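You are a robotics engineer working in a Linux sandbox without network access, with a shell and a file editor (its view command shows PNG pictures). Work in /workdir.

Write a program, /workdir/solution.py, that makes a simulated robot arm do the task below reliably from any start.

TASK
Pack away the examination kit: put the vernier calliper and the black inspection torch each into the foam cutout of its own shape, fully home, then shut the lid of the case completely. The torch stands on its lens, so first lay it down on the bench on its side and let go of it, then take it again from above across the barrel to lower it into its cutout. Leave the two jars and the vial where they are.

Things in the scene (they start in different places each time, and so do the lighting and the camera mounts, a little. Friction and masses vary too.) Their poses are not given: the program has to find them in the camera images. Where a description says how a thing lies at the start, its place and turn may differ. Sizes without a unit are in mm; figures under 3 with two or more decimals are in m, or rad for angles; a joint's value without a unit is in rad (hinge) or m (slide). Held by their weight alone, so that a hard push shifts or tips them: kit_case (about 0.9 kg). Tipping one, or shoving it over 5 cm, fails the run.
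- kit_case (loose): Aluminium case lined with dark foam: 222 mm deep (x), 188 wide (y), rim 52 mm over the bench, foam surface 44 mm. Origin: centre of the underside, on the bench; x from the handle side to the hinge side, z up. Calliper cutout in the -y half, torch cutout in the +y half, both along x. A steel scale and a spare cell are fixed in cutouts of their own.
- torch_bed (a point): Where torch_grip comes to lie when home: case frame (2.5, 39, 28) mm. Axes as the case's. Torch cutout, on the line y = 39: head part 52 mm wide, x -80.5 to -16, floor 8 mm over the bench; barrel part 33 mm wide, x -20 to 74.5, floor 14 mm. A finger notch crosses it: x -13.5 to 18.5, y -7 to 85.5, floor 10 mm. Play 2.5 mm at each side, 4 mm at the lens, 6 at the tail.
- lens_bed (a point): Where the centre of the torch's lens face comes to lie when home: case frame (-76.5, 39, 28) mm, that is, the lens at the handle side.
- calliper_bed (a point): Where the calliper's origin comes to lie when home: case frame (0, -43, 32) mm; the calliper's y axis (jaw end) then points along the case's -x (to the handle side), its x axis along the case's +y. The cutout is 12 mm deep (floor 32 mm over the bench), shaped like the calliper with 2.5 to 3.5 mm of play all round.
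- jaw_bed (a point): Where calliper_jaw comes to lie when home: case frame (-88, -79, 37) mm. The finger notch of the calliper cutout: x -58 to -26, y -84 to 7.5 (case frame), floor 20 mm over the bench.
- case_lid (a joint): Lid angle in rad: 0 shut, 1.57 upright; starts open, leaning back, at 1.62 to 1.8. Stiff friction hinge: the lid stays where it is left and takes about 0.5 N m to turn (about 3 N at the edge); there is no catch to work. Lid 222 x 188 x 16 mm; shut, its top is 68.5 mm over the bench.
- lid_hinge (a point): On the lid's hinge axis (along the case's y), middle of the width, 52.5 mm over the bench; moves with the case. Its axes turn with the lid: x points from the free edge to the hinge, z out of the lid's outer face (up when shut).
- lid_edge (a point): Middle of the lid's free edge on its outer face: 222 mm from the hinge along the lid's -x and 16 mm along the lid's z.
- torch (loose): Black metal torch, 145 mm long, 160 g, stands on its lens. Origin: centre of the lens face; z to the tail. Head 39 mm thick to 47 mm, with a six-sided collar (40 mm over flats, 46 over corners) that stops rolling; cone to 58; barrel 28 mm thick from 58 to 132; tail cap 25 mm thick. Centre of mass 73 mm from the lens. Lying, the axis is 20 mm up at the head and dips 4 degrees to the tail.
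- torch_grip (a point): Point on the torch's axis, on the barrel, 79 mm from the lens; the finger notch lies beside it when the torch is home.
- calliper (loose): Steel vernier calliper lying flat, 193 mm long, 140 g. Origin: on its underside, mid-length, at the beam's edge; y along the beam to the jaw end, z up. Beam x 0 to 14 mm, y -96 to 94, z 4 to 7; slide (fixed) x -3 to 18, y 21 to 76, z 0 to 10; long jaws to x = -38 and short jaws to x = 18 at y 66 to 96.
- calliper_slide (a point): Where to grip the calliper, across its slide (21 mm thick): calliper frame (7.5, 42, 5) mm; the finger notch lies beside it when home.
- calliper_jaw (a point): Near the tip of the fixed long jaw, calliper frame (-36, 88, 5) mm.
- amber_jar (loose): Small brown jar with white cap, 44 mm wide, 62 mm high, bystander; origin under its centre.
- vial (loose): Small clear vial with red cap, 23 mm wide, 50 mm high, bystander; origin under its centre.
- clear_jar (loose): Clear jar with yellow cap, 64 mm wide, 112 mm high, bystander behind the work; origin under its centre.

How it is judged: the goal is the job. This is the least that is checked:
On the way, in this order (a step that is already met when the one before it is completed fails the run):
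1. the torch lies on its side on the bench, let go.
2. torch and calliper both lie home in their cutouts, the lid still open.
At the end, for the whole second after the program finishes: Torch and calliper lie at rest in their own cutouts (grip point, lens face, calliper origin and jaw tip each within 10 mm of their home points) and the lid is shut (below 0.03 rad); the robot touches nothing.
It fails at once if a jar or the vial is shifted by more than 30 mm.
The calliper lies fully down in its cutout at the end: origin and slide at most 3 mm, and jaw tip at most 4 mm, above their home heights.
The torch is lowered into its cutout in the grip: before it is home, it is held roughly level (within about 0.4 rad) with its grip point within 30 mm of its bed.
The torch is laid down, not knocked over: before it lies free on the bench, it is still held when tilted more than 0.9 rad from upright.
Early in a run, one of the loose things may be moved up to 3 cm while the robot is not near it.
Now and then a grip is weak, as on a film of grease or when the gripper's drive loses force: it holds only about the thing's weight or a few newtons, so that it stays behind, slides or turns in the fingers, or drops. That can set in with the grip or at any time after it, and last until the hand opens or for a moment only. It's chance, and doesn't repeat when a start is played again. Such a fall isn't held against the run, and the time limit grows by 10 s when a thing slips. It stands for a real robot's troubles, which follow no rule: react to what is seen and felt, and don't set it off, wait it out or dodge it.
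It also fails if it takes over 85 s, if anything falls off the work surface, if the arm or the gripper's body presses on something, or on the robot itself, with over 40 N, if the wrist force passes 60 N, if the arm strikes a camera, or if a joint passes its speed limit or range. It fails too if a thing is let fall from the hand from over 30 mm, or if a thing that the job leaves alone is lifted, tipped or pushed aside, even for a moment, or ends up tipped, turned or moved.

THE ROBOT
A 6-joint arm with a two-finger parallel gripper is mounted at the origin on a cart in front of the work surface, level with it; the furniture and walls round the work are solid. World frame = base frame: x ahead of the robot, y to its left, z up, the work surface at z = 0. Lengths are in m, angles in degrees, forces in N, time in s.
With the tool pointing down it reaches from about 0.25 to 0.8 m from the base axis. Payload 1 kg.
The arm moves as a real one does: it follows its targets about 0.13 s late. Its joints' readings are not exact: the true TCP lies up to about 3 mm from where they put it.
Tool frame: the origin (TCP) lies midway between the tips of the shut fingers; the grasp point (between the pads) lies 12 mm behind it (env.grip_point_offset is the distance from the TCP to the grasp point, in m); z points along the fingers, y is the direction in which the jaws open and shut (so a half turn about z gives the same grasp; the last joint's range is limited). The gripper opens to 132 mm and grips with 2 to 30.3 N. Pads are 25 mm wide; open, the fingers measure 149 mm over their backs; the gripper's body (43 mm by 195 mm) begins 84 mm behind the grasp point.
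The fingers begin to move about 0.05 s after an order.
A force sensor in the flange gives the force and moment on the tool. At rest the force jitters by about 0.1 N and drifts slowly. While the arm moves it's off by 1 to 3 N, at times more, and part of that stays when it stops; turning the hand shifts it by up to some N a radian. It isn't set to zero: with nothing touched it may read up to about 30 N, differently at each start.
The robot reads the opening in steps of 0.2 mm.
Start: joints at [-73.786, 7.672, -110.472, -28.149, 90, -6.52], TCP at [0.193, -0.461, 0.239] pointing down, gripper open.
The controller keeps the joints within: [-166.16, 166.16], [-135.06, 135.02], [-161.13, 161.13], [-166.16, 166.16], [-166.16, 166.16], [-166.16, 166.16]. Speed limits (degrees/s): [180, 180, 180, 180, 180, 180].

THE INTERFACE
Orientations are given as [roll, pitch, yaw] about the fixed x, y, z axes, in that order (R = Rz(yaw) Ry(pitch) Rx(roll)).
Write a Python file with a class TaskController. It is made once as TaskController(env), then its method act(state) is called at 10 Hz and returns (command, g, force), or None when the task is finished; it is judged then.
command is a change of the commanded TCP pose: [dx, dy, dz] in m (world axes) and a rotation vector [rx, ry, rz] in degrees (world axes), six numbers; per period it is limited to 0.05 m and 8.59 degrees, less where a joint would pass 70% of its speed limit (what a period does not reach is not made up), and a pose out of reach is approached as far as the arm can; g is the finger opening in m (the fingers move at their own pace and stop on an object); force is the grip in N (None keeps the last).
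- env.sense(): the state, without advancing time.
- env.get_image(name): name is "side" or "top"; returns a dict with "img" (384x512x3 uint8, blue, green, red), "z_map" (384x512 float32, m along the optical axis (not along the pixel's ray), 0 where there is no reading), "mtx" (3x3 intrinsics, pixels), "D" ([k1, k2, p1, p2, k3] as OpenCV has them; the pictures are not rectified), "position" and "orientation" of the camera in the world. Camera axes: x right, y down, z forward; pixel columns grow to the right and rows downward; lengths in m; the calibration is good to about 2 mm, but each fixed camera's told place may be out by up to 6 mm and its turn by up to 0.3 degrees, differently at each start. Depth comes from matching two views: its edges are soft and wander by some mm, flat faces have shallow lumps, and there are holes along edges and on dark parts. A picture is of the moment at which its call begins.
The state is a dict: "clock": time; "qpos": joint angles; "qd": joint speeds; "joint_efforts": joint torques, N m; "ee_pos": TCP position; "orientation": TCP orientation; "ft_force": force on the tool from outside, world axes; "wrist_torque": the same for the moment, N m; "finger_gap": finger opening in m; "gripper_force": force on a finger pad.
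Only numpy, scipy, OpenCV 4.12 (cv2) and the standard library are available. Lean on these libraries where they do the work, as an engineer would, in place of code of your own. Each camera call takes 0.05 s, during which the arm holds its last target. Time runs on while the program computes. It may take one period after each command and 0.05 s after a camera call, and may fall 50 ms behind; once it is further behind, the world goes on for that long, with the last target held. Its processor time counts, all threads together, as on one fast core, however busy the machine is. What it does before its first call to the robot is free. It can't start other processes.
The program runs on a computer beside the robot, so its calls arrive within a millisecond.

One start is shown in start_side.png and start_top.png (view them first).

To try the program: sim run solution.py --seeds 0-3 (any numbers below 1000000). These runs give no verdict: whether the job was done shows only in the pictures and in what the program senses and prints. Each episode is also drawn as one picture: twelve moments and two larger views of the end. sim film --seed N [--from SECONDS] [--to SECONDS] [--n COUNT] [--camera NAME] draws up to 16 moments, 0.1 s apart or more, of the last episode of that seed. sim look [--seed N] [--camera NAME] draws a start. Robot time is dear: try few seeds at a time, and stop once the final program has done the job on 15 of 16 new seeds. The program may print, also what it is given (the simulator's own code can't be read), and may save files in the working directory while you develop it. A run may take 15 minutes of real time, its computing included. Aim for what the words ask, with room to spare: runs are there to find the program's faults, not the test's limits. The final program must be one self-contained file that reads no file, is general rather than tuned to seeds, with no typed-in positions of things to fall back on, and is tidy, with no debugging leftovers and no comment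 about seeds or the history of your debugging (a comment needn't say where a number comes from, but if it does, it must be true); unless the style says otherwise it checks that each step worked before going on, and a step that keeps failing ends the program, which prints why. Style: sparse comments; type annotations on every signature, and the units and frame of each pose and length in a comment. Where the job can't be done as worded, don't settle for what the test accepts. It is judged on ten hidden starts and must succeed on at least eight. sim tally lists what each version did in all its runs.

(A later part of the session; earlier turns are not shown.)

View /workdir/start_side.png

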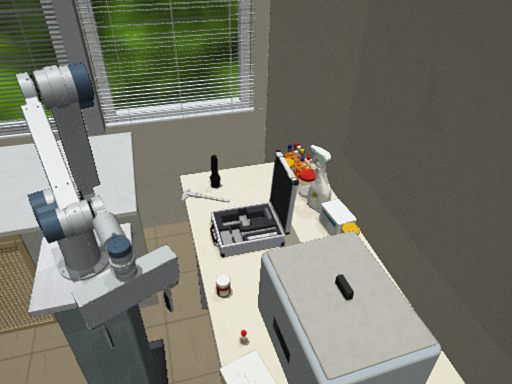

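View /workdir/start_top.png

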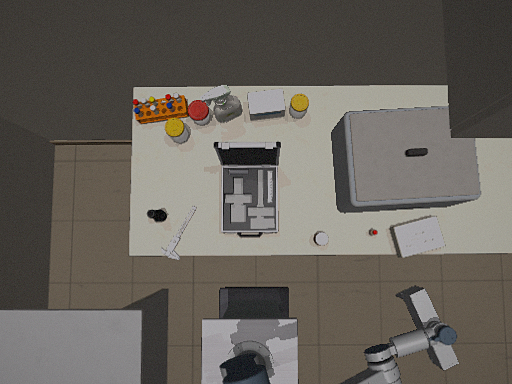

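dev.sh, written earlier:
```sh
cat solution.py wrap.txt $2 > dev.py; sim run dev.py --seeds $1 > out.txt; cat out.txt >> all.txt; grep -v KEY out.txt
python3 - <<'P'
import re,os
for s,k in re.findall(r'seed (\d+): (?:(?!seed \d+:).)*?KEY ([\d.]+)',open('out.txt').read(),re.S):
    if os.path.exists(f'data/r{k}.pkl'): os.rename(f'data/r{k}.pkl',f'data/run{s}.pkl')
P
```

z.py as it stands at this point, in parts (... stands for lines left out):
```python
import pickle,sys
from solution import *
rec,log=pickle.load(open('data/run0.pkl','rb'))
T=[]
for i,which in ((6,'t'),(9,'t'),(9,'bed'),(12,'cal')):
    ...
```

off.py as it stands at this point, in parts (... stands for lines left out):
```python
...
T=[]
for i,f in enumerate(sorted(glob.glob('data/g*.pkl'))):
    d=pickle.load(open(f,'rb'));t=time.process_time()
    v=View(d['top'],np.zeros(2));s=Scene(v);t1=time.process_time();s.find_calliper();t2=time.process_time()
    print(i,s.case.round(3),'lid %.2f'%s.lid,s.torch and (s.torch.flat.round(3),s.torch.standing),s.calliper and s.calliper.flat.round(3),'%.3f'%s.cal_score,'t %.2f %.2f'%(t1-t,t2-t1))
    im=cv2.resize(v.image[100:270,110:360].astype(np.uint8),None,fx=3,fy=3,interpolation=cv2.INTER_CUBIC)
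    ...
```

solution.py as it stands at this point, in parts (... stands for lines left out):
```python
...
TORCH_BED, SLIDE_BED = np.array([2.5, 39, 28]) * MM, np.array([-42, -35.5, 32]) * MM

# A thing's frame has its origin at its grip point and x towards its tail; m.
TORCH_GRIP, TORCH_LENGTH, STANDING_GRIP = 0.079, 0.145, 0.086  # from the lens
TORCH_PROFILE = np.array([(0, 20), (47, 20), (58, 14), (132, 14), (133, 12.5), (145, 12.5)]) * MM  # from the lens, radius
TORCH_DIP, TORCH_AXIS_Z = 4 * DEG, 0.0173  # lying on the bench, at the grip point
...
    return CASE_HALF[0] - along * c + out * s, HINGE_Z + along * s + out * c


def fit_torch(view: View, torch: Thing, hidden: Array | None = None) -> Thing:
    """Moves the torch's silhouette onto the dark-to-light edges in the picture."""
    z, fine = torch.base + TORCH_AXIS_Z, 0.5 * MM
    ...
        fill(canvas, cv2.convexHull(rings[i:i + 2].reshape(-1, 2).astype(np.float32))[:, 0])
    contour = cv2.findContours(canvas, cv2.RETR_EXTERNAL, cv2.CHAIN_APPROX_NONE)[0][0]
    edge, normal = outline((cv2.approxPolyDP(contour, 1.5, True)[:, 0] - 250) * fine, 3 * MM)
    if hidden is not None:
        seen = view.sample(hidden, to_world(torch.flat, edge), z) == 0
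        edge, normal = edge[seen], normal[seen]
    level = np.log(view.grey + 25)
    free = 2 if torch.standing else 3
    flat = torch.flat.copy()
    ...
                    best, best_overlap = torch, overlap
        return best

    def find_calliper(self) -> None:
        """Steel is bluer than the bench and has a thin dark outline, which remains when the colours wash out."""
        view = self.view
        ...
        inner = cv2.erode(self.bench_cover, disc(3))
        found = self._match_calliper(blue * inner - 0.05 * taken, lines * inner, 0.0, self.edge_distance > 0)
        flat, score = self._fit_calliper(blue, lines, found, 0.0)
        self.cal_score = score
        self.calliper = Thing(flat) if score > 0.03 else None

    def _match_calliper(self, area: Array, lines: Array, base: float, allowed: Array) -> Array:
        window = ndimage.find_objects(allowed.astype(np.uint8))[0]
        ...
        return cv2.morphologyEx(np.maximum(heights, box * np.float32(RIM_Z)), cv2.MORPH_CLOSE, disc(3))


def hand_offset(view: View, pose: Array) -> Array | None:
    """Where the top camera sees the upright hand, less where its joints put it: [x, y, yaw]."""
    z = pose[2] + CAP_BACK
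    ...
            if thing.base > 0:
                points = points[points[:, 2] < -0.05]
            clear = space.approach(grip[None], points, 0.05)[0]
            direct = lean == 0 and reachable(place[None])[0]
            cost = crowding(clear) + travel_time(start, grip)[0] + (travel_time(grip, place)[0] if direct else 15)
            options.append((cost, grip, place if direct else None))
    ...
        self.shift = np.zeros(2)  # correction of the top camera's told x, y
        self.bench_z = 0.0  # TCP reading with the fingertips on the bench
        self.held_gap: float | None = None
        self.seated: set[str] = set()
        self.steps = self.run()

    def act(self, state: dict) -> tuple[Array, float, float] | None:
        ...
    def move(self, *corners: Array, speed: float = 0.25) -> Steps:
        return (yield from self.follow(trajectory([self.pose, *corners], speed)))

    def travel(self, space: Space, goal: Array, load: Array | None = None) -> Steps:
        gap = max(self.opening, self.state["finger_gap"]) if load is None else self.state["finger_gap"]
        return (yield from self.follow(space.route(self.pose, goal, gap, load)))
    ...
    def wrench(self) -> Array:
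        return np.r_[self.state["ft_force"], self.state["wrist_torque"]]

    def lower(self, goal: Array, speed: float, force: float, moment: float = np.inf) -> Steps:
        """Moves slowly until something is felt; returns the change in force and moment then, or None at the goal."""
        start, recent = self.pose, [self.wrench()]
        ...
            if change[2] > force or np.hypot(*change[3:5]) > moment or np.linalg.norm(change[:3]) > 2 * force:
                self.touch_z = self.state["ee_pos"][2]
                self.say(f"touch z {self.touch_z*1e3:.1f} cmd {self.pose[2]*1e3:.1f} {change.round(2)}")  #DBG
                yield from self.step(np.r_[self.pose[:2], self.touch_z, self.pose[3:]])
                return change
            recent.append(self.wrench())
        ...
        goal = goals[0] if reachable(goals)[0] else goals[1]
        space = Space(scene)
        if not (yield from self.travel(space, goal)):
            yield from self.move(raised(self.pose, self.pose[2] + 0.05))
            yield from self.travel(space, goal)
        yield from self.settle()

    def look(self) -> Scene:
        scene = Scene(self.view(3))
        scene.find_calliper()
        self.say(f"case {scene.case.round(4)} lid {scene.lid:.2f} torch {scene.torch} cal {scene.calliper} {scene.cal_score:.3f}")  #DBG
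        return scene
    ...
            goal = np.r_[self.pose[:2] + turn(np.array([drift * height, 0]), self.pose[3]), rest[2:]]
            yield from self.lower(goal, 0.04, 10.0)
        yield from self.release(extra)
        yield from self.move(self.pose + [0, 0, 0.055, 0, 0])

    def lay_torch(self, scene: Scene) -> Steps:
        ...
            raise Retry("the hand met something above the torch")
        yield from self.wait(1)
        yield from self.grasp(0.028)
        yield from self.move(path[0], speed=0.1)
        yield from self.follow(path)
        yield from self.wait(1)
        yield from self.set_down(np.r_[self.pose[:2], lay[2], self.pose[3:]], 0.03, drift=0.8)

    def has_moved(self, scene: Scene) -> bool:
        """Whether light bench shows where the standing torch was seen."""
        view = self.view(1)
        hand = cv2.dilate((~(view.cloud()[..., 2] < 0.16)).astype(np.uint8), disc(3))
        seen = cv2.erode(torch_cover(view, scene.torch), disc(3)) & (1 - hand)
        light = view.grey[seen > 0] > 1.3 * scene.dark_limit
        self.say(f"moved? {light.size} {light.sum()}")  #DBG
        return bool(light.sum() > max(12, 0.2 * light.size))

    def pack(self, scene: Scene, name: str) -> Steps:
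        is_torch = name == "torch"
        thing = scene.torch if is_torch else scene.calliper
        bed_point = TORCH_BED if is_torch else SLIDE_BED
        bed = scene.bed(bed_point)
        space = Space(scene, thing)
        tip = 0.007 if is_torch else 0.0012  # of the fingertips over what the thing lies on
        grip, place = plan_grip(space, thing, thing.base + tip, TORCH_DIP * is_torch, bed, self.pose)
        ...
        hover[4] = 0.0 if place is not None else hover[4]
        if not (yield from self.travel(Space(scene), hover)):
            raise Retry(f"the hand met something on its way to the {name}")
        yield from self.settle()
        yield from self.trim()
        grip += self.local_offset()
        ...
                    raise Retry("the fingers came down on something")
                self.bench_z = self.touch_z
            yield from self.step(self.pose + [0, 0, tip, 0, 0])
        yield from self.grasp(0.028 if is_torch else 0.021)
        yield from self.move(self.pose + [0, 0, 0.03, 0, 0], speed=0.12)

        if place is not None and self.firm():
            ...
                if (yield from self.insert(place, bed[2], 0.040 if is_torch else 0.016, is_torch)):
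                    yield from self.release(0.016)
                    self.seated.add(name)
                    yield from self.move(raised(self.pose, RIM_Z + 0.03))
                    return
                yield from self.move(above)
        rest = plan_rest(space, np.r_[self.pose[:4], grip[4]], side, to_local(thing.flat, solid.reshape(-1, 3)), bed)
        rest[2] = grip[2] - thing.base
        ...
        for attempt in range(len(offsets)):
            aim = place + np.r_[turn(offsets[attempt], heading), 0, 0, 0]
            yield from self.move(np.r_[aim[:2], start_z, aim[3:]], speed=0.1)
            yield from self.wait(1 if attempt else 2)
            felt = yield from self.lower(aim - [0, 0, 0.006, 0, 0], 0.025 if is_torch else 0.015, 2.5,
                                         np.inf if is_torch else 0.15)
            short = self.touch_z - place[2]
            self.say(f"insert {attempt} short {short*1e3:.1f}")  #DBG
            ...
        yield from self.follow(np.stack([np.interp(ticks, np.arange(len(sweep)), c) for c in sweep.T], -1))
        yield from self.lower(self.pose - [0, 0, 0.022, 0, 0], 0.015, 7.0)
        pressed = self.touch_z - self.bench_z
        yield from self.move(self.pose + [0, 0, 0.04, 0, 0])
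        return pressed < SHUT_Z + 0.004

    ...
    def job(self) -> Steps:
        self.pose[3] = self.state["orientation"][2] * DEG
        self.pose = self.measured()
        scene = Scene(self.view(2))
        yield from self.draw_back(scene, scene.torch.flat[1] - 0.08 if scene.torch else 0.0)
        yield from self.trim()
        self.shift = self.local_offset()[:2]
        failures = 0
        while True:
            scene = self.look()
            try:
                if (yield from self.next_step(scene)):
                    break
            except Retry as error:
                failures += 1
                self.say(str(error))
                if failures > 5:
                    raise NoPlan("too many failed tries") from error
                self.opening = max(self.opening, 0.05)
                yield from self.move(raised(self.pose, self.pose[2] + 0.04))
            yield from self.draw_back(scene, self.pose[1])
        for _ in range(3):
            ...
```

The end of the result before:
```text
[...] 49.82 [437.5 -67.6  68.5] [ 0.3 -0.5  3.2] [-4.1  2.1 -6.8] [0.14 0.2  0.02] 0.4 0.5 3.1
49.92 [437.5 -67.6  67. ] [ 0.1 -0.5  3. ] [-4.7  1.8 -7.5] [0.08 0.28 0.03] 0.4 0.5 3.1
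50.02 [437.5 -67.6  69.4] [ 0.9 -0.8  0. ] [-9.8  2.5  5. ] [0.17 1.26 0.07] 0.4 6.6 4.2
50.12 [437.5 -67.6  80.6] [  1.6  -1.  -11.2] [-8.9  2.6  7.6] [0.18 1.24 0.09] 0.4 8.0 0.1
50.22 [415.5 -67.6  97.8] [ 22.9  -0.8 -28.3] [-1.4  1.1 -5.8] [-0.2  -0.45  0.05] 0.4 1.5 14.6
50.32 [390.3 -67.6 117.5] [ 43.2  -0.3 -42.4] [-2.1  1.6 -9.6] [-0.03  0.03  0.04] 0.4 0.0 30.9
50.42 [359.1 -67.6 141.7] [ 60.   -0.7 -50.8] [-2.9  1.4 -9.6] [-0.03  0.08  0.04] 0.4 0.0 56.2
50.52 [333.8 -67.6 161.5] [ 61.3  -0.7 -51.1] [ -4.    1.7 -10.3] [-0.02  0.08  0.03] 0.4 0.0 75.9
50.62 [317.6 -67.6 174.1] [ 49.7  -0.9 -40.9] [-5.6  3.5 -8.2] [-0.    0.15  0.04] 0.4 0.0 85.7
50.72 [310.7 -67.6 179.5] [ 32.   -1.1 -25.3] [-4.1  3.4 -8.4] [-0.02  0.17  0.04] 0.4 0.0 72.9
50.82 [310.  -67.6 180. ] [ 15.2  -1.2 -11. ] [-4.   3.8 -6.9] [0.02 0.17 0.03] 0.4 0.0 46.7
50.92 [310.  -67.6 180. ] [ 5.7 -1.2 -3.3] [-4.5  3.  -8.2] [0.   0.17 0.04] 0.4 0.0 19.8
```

```bash
cd /workdir; cat > ed.py <<'E'
import re
s=open('solution.py').read()
def rep(a,b,n=1):
    global s
    assert s.count(a)>=1,a
    assert n==0 or s.count(a)==n,(s.count(a),a)
    s=s.replace(a,b)
def between(a,b,new):
    global s
    i=s.index(a);j=s.index(b,i);s=s[:i]+new+s[j:]
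def save(): open('solution.py','w').write(s)
E
cat > e1.py <<'E'
from ed import *
rep("TORCH_GRIP, TORCH_LENGTH, STANDING_GRIP = 0.079, 0.145, 0.086  # from the lens","TORCH_GRIP, STANDING_GRIP, BEZEL = 0.079, 0.086, 0.0065  # from the lens; the bezel is not black")
rep("def fit_torch(view: View, torch: Thing, hidden: Array | None = None) -> Thing:","def fit_torch(view: View, torch: Thing) -> Thing:")
between("    if hidden is not None:","    level = np.log(view.grey","""    if not torch.standing:
        # At the lens the black ends along the upper arc of the bezel.
        lens, shoulder = torch_solid(torch)[:2]
        ring = lens + (shoulder - lens) * BEZEL / TORCH_PROFILE[1, 0]
        arc = to_local(torch.flat, view.on_plane(view.project(ring[ring[:, 2] > ring[:, 2].mean() + 0.006]), z))
        keep = edge[:, 0] > 0.014 - TORCH_GRIP
        edge = np.vstack([edge[keep], arc])
        normal = np.vstack([normal[keep], np.tile([-1.0, 0.0], (len(arc), 1))])
""")
rep('''def hand_offset(''','''def robot_cover(view: View, pose: Array, gap: float) -> Array:
    """Mask of the pixels that the hand, wrist and forearm may hide."""
    def box(half: Array, y: float, near: float, far: float) -> Array:
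        return carried(pose[None], np.vstack([at_height(rectangle(half) + [0, y], -z) for z in (near, far)]))

    finger = np.array([PAD_HALF, FINGER_THICK / 2])
    cube = np.vstack([at_height(rectangle(np.ones(2)), z) for z in (-1, 1)])
    centres, radii = arm_spheres(pose[None])
    return view.cover(box(BODY_HALF, 0, BODY_START - 0.008, BODY_BACK), box(np.full(2, 0.026), 0, BODY_BACK, CAP_BACK),
                      *(box(finger, side * (gap + FINGER_THICK) / 2, 0, BODY_START) for side in (-1, 1)),
                      *(centre + radius * cube for centre, radius in zip(centres[0], radii)))


def hand_offset(''')
between("    def has_moved(","    def pack(",'''    def has_moved(self, scene: Scene) -> bool:
        """Whether the standing torch, as far as the hand leaves it in view, is no longer where it was seen."""
        self.state = self.env.sense()
        view = self.view(1)
        free = cv2.dilate(robot_cover(view, self.measured(), self.state["finger_gap"]), disc(5)) == 0
        torch = torch_cover(view, scene.torch)
        was, now = (cv2.medianBlur(v.grey, 3) for v in (scene.view, view))
        limit = scene.dark_limit
        left = (cv2.erode(torch, disc(3)) > 0) & (was < limit) & (now > 1.3 * limit)
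        near = cv2.dilate(torch, disc(23)) > cv2.dilate(torch, disc(3))
        entered = near & (was > 1.3 * limit) & (now < (limit + np.median(was[torch > 0])) / 2)
        self.say(f"moved? {(free&(torch>0)).sum()} {(free & left).sum()} {(free & entered).sum()}")  #DBG
        return bool((free & (left | entered)).sum() >= 7)

''')
# calliper in the case
rep('''        self.cal_score = score
        self.calliper = Thing(flat) if score > 0.03 else None
''','''        self.cal_score = score  #DBG
        if score > 0.034:
            self.calliper = Thing(flat)
        elif empty is not None:
            self._find_calliper_on_case(empty)

    def _find_calliper_on_case(self, empty: Scene) -> None:
        """On the case it shows as what is lighter than in a picture of the empty case."""
        pixels = np.dstack(np.indices(self.z.shape)[::-1])
        local = to_local(self.case, self.view.on_plane(pixels, FOAM_Z))
        before = np.log(empty.view.sample(empty.view.grey, to_world(empty.case, local), FOAM_Z) + 20)
        change = np.log(self.view.grey + 20) - cv2.dilate(before, disc(3))
        lighter = np.clip(change, 0, 0.3).astype(np.float32) * cv2.dilate(self.case_cover, disc(61))
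        blank = np.zeros_like(lighter)
        allowed = (np.abs(to_local(self.case, MAP_XY)) < CASE_HALF + 0.06).all(2)
        flat, score = self._fit_calliper(lighter, blank, self._match_calliper(lighter, blank, FOAM_Z, allowed), FOAM_Z)
        off = np.abs(np.r_[to_local(self.bed(SLIDE_BED), flat), wrap(flat[2] - self.case[2])])
        print('   on case', round(score,3), off.round(4))  #DBG
        if score > 0.05 and (off > [0.008, 0.004, 0.04]).any():
            self.calliper = Thing(flat, FOAM_Z)
''')
rep("def find_calliper(self) -> None:","def find_calliper(self, empty: Scene | None) -> None:")
rep("scene.find_calliper()","scene.find_calliper(self.first_scene)")
rep("        self.seated: set[str] = set()\n","        self.touch_z = 0.0  # TCP reading at the end of the last slow descent\n        self.seated: set[str] = set()\n        self.first_scene: Scene | None = None\n")
rep("""        scene = Scene(self.view(2))
        yield from self.draw_back(scene, scene.torch.flat[1] - 0.08 if scene.torch else 0.0)
        yield from self.trim()
""","""        scene = self.first_scene = Scene(self.view(2))
        yield from self.draw_back(scene, scene.torch.flat[1] - 0.08 if scene.torch else 0.0)
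""")
rep("""            scene = self.look()
            try:
""","""            scene = self.look()
            yield from self.wait(1)
            yield from self.trim()
            try:
""")
rep("""    def travel(""","""    def rise(self, height: float, speed: float = 0.25) -> Steps:
        for pose in trajectory([self.pose, self.pose + [0, 0, height, 0, 0]], speed):
            yield from self.step(pose)
            self.check_hold()

    def travel(""")
rep("yield from self.move(raised(self.pose, self.pose[2] + 0.05))","yield from self.rise(0.05)")
rep("yield from self.move(self.pose + [0, 0, 0.055, 0, 0])","yield from self.rise(0.055)")
rep("yield from self.move(path[0], speed=0.1)","yield from self.rise(0.025, 0.1)")
rep("yield from self.move(self.pose + [0, 0, 0.03, 0, 0], speed=0.12)","yield from self.rise(0.03, 0.12)")
rep("yield from self.move(raised(self.pose, RIM_Z + 0.03))","yield from self.rise(RIM_Z + 0.03 - self.pose[2])")
rep("yield from self.move(above)","yield from self.rise(above[2] - self.pose[2], 0.12)")
rep("yield from self.move(self.pose + [0, 0, 0.04, 0, 0])","yield from self.rise(0.04)")
rep("yield from self.move(raised(self.pose, self.pose[2] + 0.04))","yield from self.rise(0.04)")
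rep("yield from self.step(np.r_[self.pose[:2], self.touch_z, self.pose[3:]])","yield from self.step(np.r_[self.pose[:2], self.touch_z + back, self.pose[3:]])")
rep("force: float, moment: float = np.inf) -> Steps:","force: float, moment: float = np.inf, back: float = 0.0) -> Steps:")
between("""        yield from self.settle()
        yield from self.trim()
        grip +=""","        yield from self.grasp(0.028 if","""        yield from self.settle()
        grip += self.local_offset()
        if thing.base > 0:
            yield from self.lower(grip - [0, 0, 0.006, 0, 0], 0.015, 2.5, back=1.5 * MM)
        else:
            yield from self.move(grip + [0, 0, 0.006 if is_torch else 0.0035, 0, 0], speed=0.08)
            yield from self.wait(1)
            if is_torch:
                yield from self.lower(grip, 0.02, 3.0, back=1.5 * MM)
            elif (yield from self.lower(grip - [0, 0, 0.0055, 0, 0], 0.005, 2.0, back=tip)) and place is not None:
                self.bench_z = self.touch_z
        yield from self.wait(1)
""")
rep("""elif (yield from self.lower(grip - [0, 0, 0.0055, 0, 0], 0.005, 2.0, back=tip)) and place is not None:
                self.bench_z = self.touch_z""","""else:
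                felt = yield from self.lower(grip - [0, 0, 0.0055, 0, 0], 0.005, 2.0, back=tip)
                if felt is not None and place is not None:
                    self.bench_z = self.touch_z""")
rep("direct = lean == 0 and reachable(place[None])[0]","direct = lean == 0 and thing.base == 0 and reachable(place[None])[0]")
rep("""        yield from self.settle()
        yield from self.trim()
        place = place""","""        yield from self.settle()
        place = place""")
rep("""0.025 if is_torch else 0.015, 2.5,
                                         np.inf if is_torch else 0.15)""","""*((0.025, 4.0) if is_torch else (0.015, 2.5, 0.15)))""")
rep("            yield from self.wait(1 if attempt else 2)\n","            yield from self.wait(1 if attempt else 2)\n            self.say(f'err {np.round((self.measured()-self.pose)*1e3,1)}')  #DBG\n")
save()
E
python3 e1.py; sed -i 's/s.find_calliper()/s.find_calliper(None)/' off.py
cat > t1.py <<'E'
import pickle
from solution import *
rec,log=pickle.load(open('data/run0.pkl','rb'))
s0=Scene(View(rec[0][3],rec[0][2]))
for i in (6,9,12):
    t,p,sh,fr=rec[i];s=Scene(View(fr,sh));s.find_calliper(s0);print(s.torch,to_local(s.bed(TORCH_BED),s.torch.flat),s.calliper)
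class Env:
    def sense(s): return st
    def get_image(s,n): return fr[0]
for a,b in((2,3),(4,5)):
    c=TaskController(Env());c.shift=rec[b][2];fr=rec[b][3];st=min(log,key=lambda l:abs(l[0]['clock']-rec[b][0]))[0];c.pose=rec[b][1]
    print(c.has_moved(Scene(View(rec[a][3],rec[a][2]))))
E
python3 t1.py && bash dev.sh 1-4
```

```text
Thing(flat=array([0.57671201, 0.25617447, 1.28960246]), base=0.0, standing=False, home=False) [0.14052763 0.24088021] Thing(flat=array([0.47269036, 0.23818293, 4.95929128]), base=0.0, standing=False, home=False)
Thing(flat=array([ 0.49801083, -0.01297144,  0.24958208]), base=np.float64(0.010700000000000001), standing=False, home=True) [-0.00171304 -0.00080521] Thing(flat=array([0.47270644, 0.23818904, 4.9596244 ]), base=0.0, standing=False, home=False)
   on case 0.113 [0.0009 0.001  0.004 ]
Thing(flat=array([ 0.49794223, -0.01308028,  0.24926388]), base=np.float64(0.010700000000000001), standing=False, home=True) [-0.00177474 -0.00090069] None
  5.0 s: moved? 34 0 14
True
 11.7 s: moved? 30 0 0
False
seed 1: ran (71.44 s, 3.49 s of it while the program computed)
  peaks (forces smoothed over 0.04 s; joint_speed as a share of its limit): {'wrist_N': 30.31, 'joint_speed': 0.57}
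  printed:
       hand cap [-4.1  5.9] r 20.1 body [-3.9   5.61  0.18] q 0.84
      2.6 s: case [ 0.5524 -0.0477  0.3096] lid 1.68 torch Thing(flat=array([0.44776894, 0.33762136, 0.        ]), base=0.0, standing=True, home=False) cal Thing(flat=array([0.63805482, 0.24102763, 1.0798735 ]), base=0.0, standing=False, home=False) 0.118
      3.4 s: trim [-0.1  0.6 -0.9] [ 0.    0.14 -0.  ]
      3.5 s: lay [0.454 0.339 0.08  0.262 0.785] [ 0.507  0.235  0.011  0.785 -0.855]
      4.8 s: moved? 114 51 20
      4.8 s: the torch has been moved
      6.7 s: case [ 0.5524 -0.0477  0.3094] lid 1.68 torch Thing(flat=array([0.43927079, 0.31861293, 0.        ]), base=0.0, standing=True, home=False) cal Thing(flat=array([0.63813579, 0.24103456, 1.07983142]), base=0.0, standing=False, home=False) 0.118
      7.3 s: trim [-0.  0.  0.] [ 0.01  0.   -0.  ]
      7.4 s: lay [0.445 0.32  0.08  0.262 0.785] [ 0.507  0.235  0.011  0.785 -0.855]
      8.8 s: moved? 117 0 0
     10.4 s: grasp 27.4 29.8
     14.4 s: touch z 12.6 cmd 9.4 [-0.27  1.57  6.68 -0.66  0.86 -0.2 ]
     17.0 s: case [ 0.5524 -0.0478  0.309 ] lid 1.68 torch Thing(flat=array([0.49794046, 0.24156823, 0.76656814]), base=0.0, standing=False, home=False) cal Thing(flat=array([0.63804556, 0.24092817, 1.07925138]), base=0.0, standing=False, home=False) 0.118
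     17.6 s: trim [-0.  -0.1 -0.1] [-0.01 -0.    0.  ]
     17.7 s: grip [ 0.498  0.242  0.007  0.767 -0.07 ] [ 0.54289821 -0.00985959  0.06        0.3090373   0.        ]
       hand cap [0.2 0.7] r 20.1 body [-1.34  1.08  0.16] q 0.9
     20.9 s: grasp 27.2 30.0
       hand cap [0.8 0.2] r 19.5 body [-0.7   1.06  0.19] q 0.9
     23.7 s: err [ 0.3 -0.1  0.5  0.2  1. ]
     25.4 s: touch z 17.5 cmd 14.3 [-5.99  0.07 14.02  0.09  1.04 -0.07]
     25.5 s: insert 0 short -0.2
     27.7 s: case [ 0.5522 -0.0478  0.3163] lid 1.68 torch Thing(flat=array([ 0.53971412, -0.00803045,  0.31519698]), base=np.float64(0.010700000000000001), standing=False, home=True) cal Thing(flat=array([0.63804926, 0.24087289, 1.07999692]), base=0.0, standing=False, home=False) 0.118
     28.3 s: trim [-0.  0.  0.] [-0.  0. -0.]
     28.4 s: grip [0.638 0.241 0.007 1.08  0.489] None
     32.2 s: touch z 6.3 cmd 5.1 [-3.79 -1.11  4.18  0.06  0.38  0.17]
     32.7 s: grasp 21.2 33.3
     35.5 s: touch z 6.4 cmd 3.1 [-4.27 -1.01  7.67  0.26  0.31  0.17]
     36.6 s: the calliper was put on the bench to be taken afresh
     38.5 s: case [ 0.5522 -0.0478  0.3164] lid 1.68 torch Thing(flat=array([ 0.53973442, -0.00783484,  0.31419131]), base=np.float64(0.010700000000000001), standing=False, home=True) cal Thing(flat=array([0.58282847, 0.21758065, 0.77587403]), base=0.0, standing=False, home=False) 0.120
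     39.1 s: trim [-0.   0.1  0. ] [0.01 0.   0.02]
     39.2 s: grip [0.583 0.218 0.001 0.776 0.   ] [ 0.52337162 -0.09465329  0.06        0.31640907  0.        ]
       hand cap [0.3 0.5] r 20.2 body [-1.04  0.86 -0.06] q 0.9
     42.3 s: touch z 1.1 cmd 0.2 [-4.71 -1.32  5.69 -0.35  0.83 -0.12]
     42.8 s: grasp 21.7 29.9
     43.2 s: the thing slipped out of the fingers
     45.1 s: case [ 0.5522 -0.0479  0.3165] lid 1.68 torch Thing(flat=array([ 0.53973123, -0.00787962,  0.31175211]), base=np.float64(0.010700000000000001), standing=False, home=True) cal Thing(flat=array([0.58048195, 0.21863759, 0.78034126]), base=0.0, standing=False, home=False) 0.124
     45.7 s: trim [ 0.1 -0.2 -0. ] [-0.01 -0.   -0.02]
     45.8 s: grip [0.58  0.219 0.001 0.78  0.   ] [ 0.52337688 -0.09467665  0.06        0.3164593   0.        ]
       hand cap [0.1 0.7] r 20.1 body [-0.95  0.79  0.31] q 0.9
     48.9 s: touch z 1.1 cmd 0.2 [-5.34 -1.11  5.92 -0.26  0.83 -0.1 ]
     49.4 s: grasp 21.7 30.0
       hand cap [-0.1  0. ] r 19.5 body [-0.84  1.9   0.47] q 0.92
     52.8 s: err [-0.  -0.2  0.2 -0.1  0.3]
     54.2 s: touch z 33.0 cmd 29.7 [-1.93e+00  4.40e-01  1.03e+01  8.00e-02  4.70e-01 -1.00e-02]
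     54.3 s: insert 0 short -1.2
       on case 0.133 [0.0006 0.0021 0.0017]
     56.4 s: case [ 0.5523 -0.0479  0.3166] lid 1.69 torch Thing(flat=array([ 0.53973294, -0.00789306,  0.31218691]), base=np.float64(0.010700000000000001), standing=False, home=True) cal None 0.033
     57.2 s: trim [ 0.  0. -0.] [ 0.01  0.   -0.  ]
     62.2 s: bump [-3.3  0.8 16.2]
     62.4 s: touch z 189.5 cmd 177.4 [ 4.84  4.29 10.94  0.31 -0.44  0.02]
     64.2 s: lid 0.000 False
     70.0 s: lid 0.000 True
     70.0 s: the kit is packed and the lid is shut
seed 2: ran (50.95 s, 2.5 s of it while the program computed)
  peaks (forces smoothed over 0.04 s; joint_speed as a share of its limit): {'wrist_N': 27.55, 'joint_speed': 0.57}
  printed:
       hand cap [4.1 2.5] r 19.7 body [3.47 0.9  0.07] q 0.86
      2.6 s: case [ 0.5429  0.0265 -0.1186] lid 1.73 torch Thing(flat=array([0.49078818, 0.31288955, 0.        ]), base=0.0, standing=True, home=False) cal Thing(flat=array([0.6428693 , 0.30226586, 5.53800539]), base=0.0, standing=False, home=False) 0.113
      3.3 s: trim [-0.1  0.6 -0.9] [ 0.    0.14 -0.  ]
      3.4 s: lay [0.497 0.315 0.08  0.262 0.785] [ 0.505  0.214  0.011  0.262 -0.855]
      4.8 s: moved? 110 0 0
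      6.3 s: grasp 27.4 29.9
     10.4 s: touch z 10.5 cmd 7.4 [ 1.67  0.09  6.1  -0.28  0.98  0.01]
     13.2 s: case [ 0.5429  0.0265 -0.1187] lid 1.73 torch Thing(flat=array([0.50031178, 0.22130446, 0.23373574]), base=0.0, standing=False, home=False) cal Thing(flat=array([0.64280413, 0.3022087 , 5.53895137]), base=0.0, standing=False, home=False) 0.111
     13.9 s: trim [-0.  -0.   0.1] [ 0.01 -0.02 -0.  ]
     14.0 s: grip [ 0.5    0.221  0.007  0.234 -0.07 ] [ 0.55002662  0.06491538  0.06       -0.11871698  0.        ]
       hand cap [0.8 0.8] r 19.8 body [0.11 0.   0.16] q 0.88
     17.2 s: grasp 27.2 30.0
       hand cap [0.4 0.4] r 19.7 body [-0.17 -0.35  0.27] q 0.89
     20.3 s: err [ 0.3 -0.   0.5 -0.   1.2]
     22.0 s: touch z 17.6 cmd 14.3 [-3.4  -0.76 11.89 -0.04  0.76 -0.07]
     22.1 s: insert 0 short -0.1
     24.3 s: case [ 0.5435  0.0266 -0.1151] lid 1.73 torch Thing(flat=array([ 0.54956642,  0.0656706 , -0.09343524]), base=np.float64(0.010700000000000001), standing=False, home=True) cal Thing(flat=array([0.64280486, 0.30224075, 5.54005874]), base=0.0, standing=False, home=False) 0.112
     24.9 s: trim [-0.   0.  -0.1] [0.   0.02 0.  ]
     25.0 s: grip [ 0.643  0.302  0.001 -0.743  0.   ] [ 0.49772618 -0.00388437  0.06       -0.11508843  0.        ]
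       hand cap [1.9 1. ] r 19.8 body [ 0.66  1.18 -0.15] q 0.87
     28.5 s: touch z 1.1 cmd 0.2 [-3.41 -1.77  4.52 -0.2   0.6   0.04]
     29.0 s: grasp 21.7 30.3
       hand cap [0.4 0.1] r 19.5 body [-0.33  0.14  0.24] q 0.92
     32.5 s: err [-0.2  0.   0.1  0.2  0.1]
     33.9 s: touch z 33.0 cmd 29.8 [-2.570e+00 -1.000e-02  1.112e+01 -1.000e-02  5.100e-01 -0.000e+00]
     34.0 s: insert 0 short -1.3
       on case 0.128 [0.0013 0.0005 0.0027]
     36.1 s: case [ 0.5435  0.0266 -0.1153] lid 1.73 torch Thing(flat=array([ 0.54967785,  0.06567049, -0.09355299]), base=np.float64(0.010700000000000001), standing=False, home=True) cal None 0.016
     37.0 s: trim [ 0. -0.  0.] [-0.01 -0.    0.  ]
     41.7 s: bump [-3.4  0.  11.6]
     41.8 s: touch z 187.8 cmd 176.4 [ 6.74e+00 -1.00e-02  1.40e+01 -1.10e-01 -6.30e-01 -0.00e+00]
     43.6 s: lid 0.000 False
     49.4 s: lid 0.000 True
     49.4 s: the kit is packed and the lid is shut
seed 3: ran (53.46 s, 2.71 s of it while the program computed)
  peaks (forces smoothed over 0.04 s; joint_speed as a share of its limit): {'wrist_N': 29.88, 'joint_speed': 0.56}
  printed:
       hand cap [-0.3 -3.6] r 19.8 body [-0.75 -3.93  0.32] q 0.82
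      2.7 s: case [ 0.5613 -0.0159 -0.0837] lid 1.63 torch Thing(flat=array([0.50952741, 0.35360514, 0.        ]), base=0.0, standing=True, home=False) cal Thing(flat=array([0.40193853, 0.25388842, 5.47397788]), base=0.0, standing=False, home=False) 0.105
      3.4 s: trim [-0.1  0.6 -0.9] [ 0.    0.14 -0.  ]
      3.5 s: lay [0.516 0.354 0.08  0.    0.785] [ 0.529  0.312  0.011 -0.    -0.855]
      4.7 s: moved? 106 61 16
      4.7 s: the torch has been moved
      6.5 s: case [ 0.5612 -0.0159 -0.085 ] lid 1.64 torch Thing(flat=array([0.48992437, 0.35377752, 0.        ]), base=0.0, standing=True, home=False) cal Thing(flat=array([0.40200837, 0.25378223, 5.47408379]), base=0.0, standing=False, home=False) 0.106
      7.1 s: trim [-0.1 -0.  -0.1] [-0.    0.01 -0.  ]
      7.2 s: lay [ 0.496  0.352  0.08  -0.262  0.785] [ 0.529  0.29   0.011 -0.262 -0.855]
      8.4 s: moved? 121 0 0
     10.0 s: grasp 27.4 29.7
     13.7 s: touch z 12.2 cmd 9.4 [ 1.11 -0.83  4.61  0.07  0.65  0.11]
     16.4 s: case [ 0.5614 -0.0159 -0.0844] lid 1.63 torch Thing(flat=array([ 0.52938305,  0.29382436, -0.2932544 ]), base=0.0, standing=False, home=False) cal Thing(flat=array([0.40203868, 0.25364707, 5.47498278]), base=0.0, standing=False, home=False) 0.105
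     17.1 s: trim [-0.  0. -0.] [ 0.   -0.01  0.  ]
     17.2 s: grip [ 0.529  0.294  0.007 -0.293 -0.07 ] [ 0.56713852  0.02272188  0.06       -0.08444181  0.        ]
       hand cap [-0.3 -0.2] r 20.0 body [-0.93 -1.07  0.51] q 0.85
     20.5 s: grasp 27.2 30.0
       hand cap [ 0.9 -1.1] r 18.5 body [-0.4  -0.27  0.4 ] q 0.87
     23.3 s: err [ 0.2 -0.3  0.4 -0.3  0.8]
     25.0 s: touch z 17.5 cmd 14.3 [-3.42  0.28 12.87  0.03  0.66 -0.07]
     25.1 s: insert 0 short -0.2
     27.3 s: case [ 0.5605 -0.0156 -0.0766] lid 1.64 torch Thing(flat=array([ 0.56364786,  0.0225131 , -0.0776871 ]), base=np.float64(0.010700000000000001), standing=False, home=True) cal Thing(flat=array([0.40164786, 0.25375181, 5.47701044]), base=0.0, standing=False, home=False) 0.106
     27.9 s: trim [0.  0.1 0. ] [ 0.02 -0.01 -0.  ]
     27.9 s: grip [ 0.402  0.254  0.001 -0.806  0.   ] [ 0.51589833 -0.04777697  0.06       -0.07664583  0.        ]
       hand cap [0.1 0.4] r 20.0 body [-0.78 -1.73  0.53] q 0.86
     31.1 s: touch z 1.0 cmd 0.2 [-6.02 -2.96  8.92 -0.47  0.98  0.05]
     31.6 s: grasp 21.7 30.2
       hand cap [ 0.4 -0.8] r 18.0 body [-0.34 -0.5   0.4 ] q 0.91
     35.0 s: err [-0.1 -0.6  0.2 -1.   0.4]
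     36.4 s: touch z 33.0 cmd 29.6 [-2.410e+00  7.100e-01  1.198e+01  2.000e-02  4.800e-01 -1.000e-02]
     36.5 s: insert 0 short -1.2
       on case 0.088 [0.     0.     0.0082]
     38.5 s: case [ 0.5604 -0.0156 -0.0765] lid 1.64 torch Thing(flat=array([ 0.56360901,  0.02259015, -0.07595425]), base=np.float64(0.010700000000000001), standing=False, home=True) cal None 0.020
     39.4 s: trim [ 0. -0. -0.] [-0.01  0.    0.  ]
     44.3 s: bump [ 0.6  0.5 17.1]
     44.4 s: touch z 190.4 cmd 178.0 [ 1.47  0.5  10.3  -0.   -0.13 -0.02]
     46.2 s: lid 0.000 False
     52.0 s: lid 0.000 True
     52.0 s: the kit is packed and the lid is shut
seed 4: ran (54.06 s, 2.81 s of it while the program computed)
  peaks (forces smoothed over 0.04 s; joint_speed as a share of its limit): {'wrist_N': 32.9, 'joint_speed': 0.56}
  printed:
       hand cap [-3.2  2.2] r 19.8 body [-3.62  1.44 -0.26] q 0.85
      2.5 s: case [ 0.5324 -0.0084 -0.1171] lid 1.75 torch Thing(flat=array([0.62361637, 0.27102238, 0.        ]), base=0.0, standing=True, home=False) cal Thing(flat=array([0.41862262, 0.27586434, 5.46310082]), base=0.0, standing=False, home=False) 0.087
      3.2 s: trim [-0.1  0.6 -0.9] [ 0.    0.14 -0.  ]
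      3.3 s: lay [0.625 0.277 0.08  1.309 0.785] [ 0.608  0.257  0.011  1.571 -0.855]
      5.0 s: moved? 49 19 37
      5.0 s: the torch has been moved
      7.4 s: case [ 0.5324 -0.0083 -0.117 ] lid 1.74 torch Thing(flat=array([0.61458499, 0.28659301, 0.        ]), base=0.0, standing=True, home=False) cal Thing(flat=array([0.41854488, 0.27580929, 5.4625652 ]), base=0.0, standing=False, home=False) 0.077
      8.0 s: trim [-0.1 -0.  -0.1] [-0.01  0.01 -0.  ]
      8.1 s: lay [ 0.621  0.285  0.08  -0.262  0.785] [ 0.553  0.29   0.011 -0.262 -0.855]
      9.4 s: moved? 113 0 0
     10.9 s: grasp 27.4 29.7
     14.6 s: touch z 12.7 cmd 9.4 [-2.07 -1.02 11.38  0.28  1.77  0.3 ]
     17.2 s: case [ 0.5324 -0.0083 -0.1167] lid 1.75 torch Thing(flat=array([ 0.54994257,  0.28756127, -0.28022876]), base=0.0, standing=False, home=False) cal Thing(flat=array([0.41858949, 0.27581023, 5.46348955]), base=0.0, standing=False, home=False) 0.076
     17.9 s: trim [-0.   0.   0.1] [ 0.01 -0.01  0.  ]
     18.0 s: grip [ 0.55   0.288  0.007 -0.28  -0.07 ] [ 0.53942704  0.03018848  0.06       -0.11666146  0.        ]
       hand cap [-0.6 -1.7] r 20.0 body [-1.72 -1.72  0.02] q 0.85
     21.3 s: grasp 27.2 30.0
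       hand cap [-1.3 -1.2] r 18.8 body [-2.68 -0.42 -0.13] q 0.89
     24.1 s: err [-0.  -0.5  0.3 -0.4  0.5]
     25.8 s: touch z 17.4 cmd 14.3 [-5.650e+00 -3.400e-01  1.268e+01 -1.000e-02  1.000e+00 -6.000e-02]
     25.9 s: insert 0 short -0.3
     28.1 s: case [ 0.5307 -0.0077 -0.1103] lid 1.74 torch Thing(flat=array([ 0.53553813,  0.0316797 , -0.10470059]), base=np.float64(0.010700000000000001), standing=False, home=True) cal Thing(flat=array([0.41860561, 0.27578085, 5.46353998]), base=0.0, standing=False, home=False) 0.091
     28.7 s: trim [0. 0. 0.] [-0.  0.  0.]
     28.8 s: grip [ 0.419  0.276  0.001 -0.82   0.   ] [ 0.48505695 -0.03838906  0.06       -0.11033431  0.        ]
       hand cap [-0.2 -0.3] r 19.9 body [-0.96 -1.44 -0.02] q 0.86
     32.0 s: touch z 1.0 cmd 0.2 [-5.38 -2.95  8.48 -0.47  0.91  0.04]
     32.5 s: grasp 21.7 30.3
       hand cap [-0.6  0.5] r 19.2 body [-2.5   0.75  0.14] q 0.92
     35.8 s: err [-0.1 -0.5  0.2 -0.8  0.4]
     37.2 s: touch z 33.0 cmd 29.7 [-3.300e+00  6.000e-01  1.275e+01  2.000e-02  6.000e-01 -1.000e-02]
     37.3 s: insert 0 short -1.2
       on case 0.045 [0.0008 0.0001 0.0088]
     39.4 s: case [ 0.5302 -0.0077 -0.1128] lid 1.74 torch Thing(flat=array([ 0.534432  ,  0.03169032, -0.10494759]), base=np.float64(0.010700000000000001), standing=False, home=True) cal None 0.027
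     40.3 s: trim [0. 0. 0.] [ 0.01 -0.   -0.  ]
     45.0 s: bump [ 0.1  0.8 18.7]
     45.1 s: touch z 190.1 cmd 177.2 [ 1.35 -0.97 11.29 -0.05  0.09 -0.02]
     46.8 s: lid 0.000 False
     52.6 s: lid 0.000 True
     52.6 s: the kit is packed and the lid is shut
seed 1 drawn, picture: /workdir/pics/film_42_1.png
seed 2 drawn, picture: /workdir/pics/film_42_2.png
seed 3 drawn, picture: /workdir/pics/film_42_3.png
seed 4 drawn, picture: /workdir/pics/film_42_4.png
4 run
```

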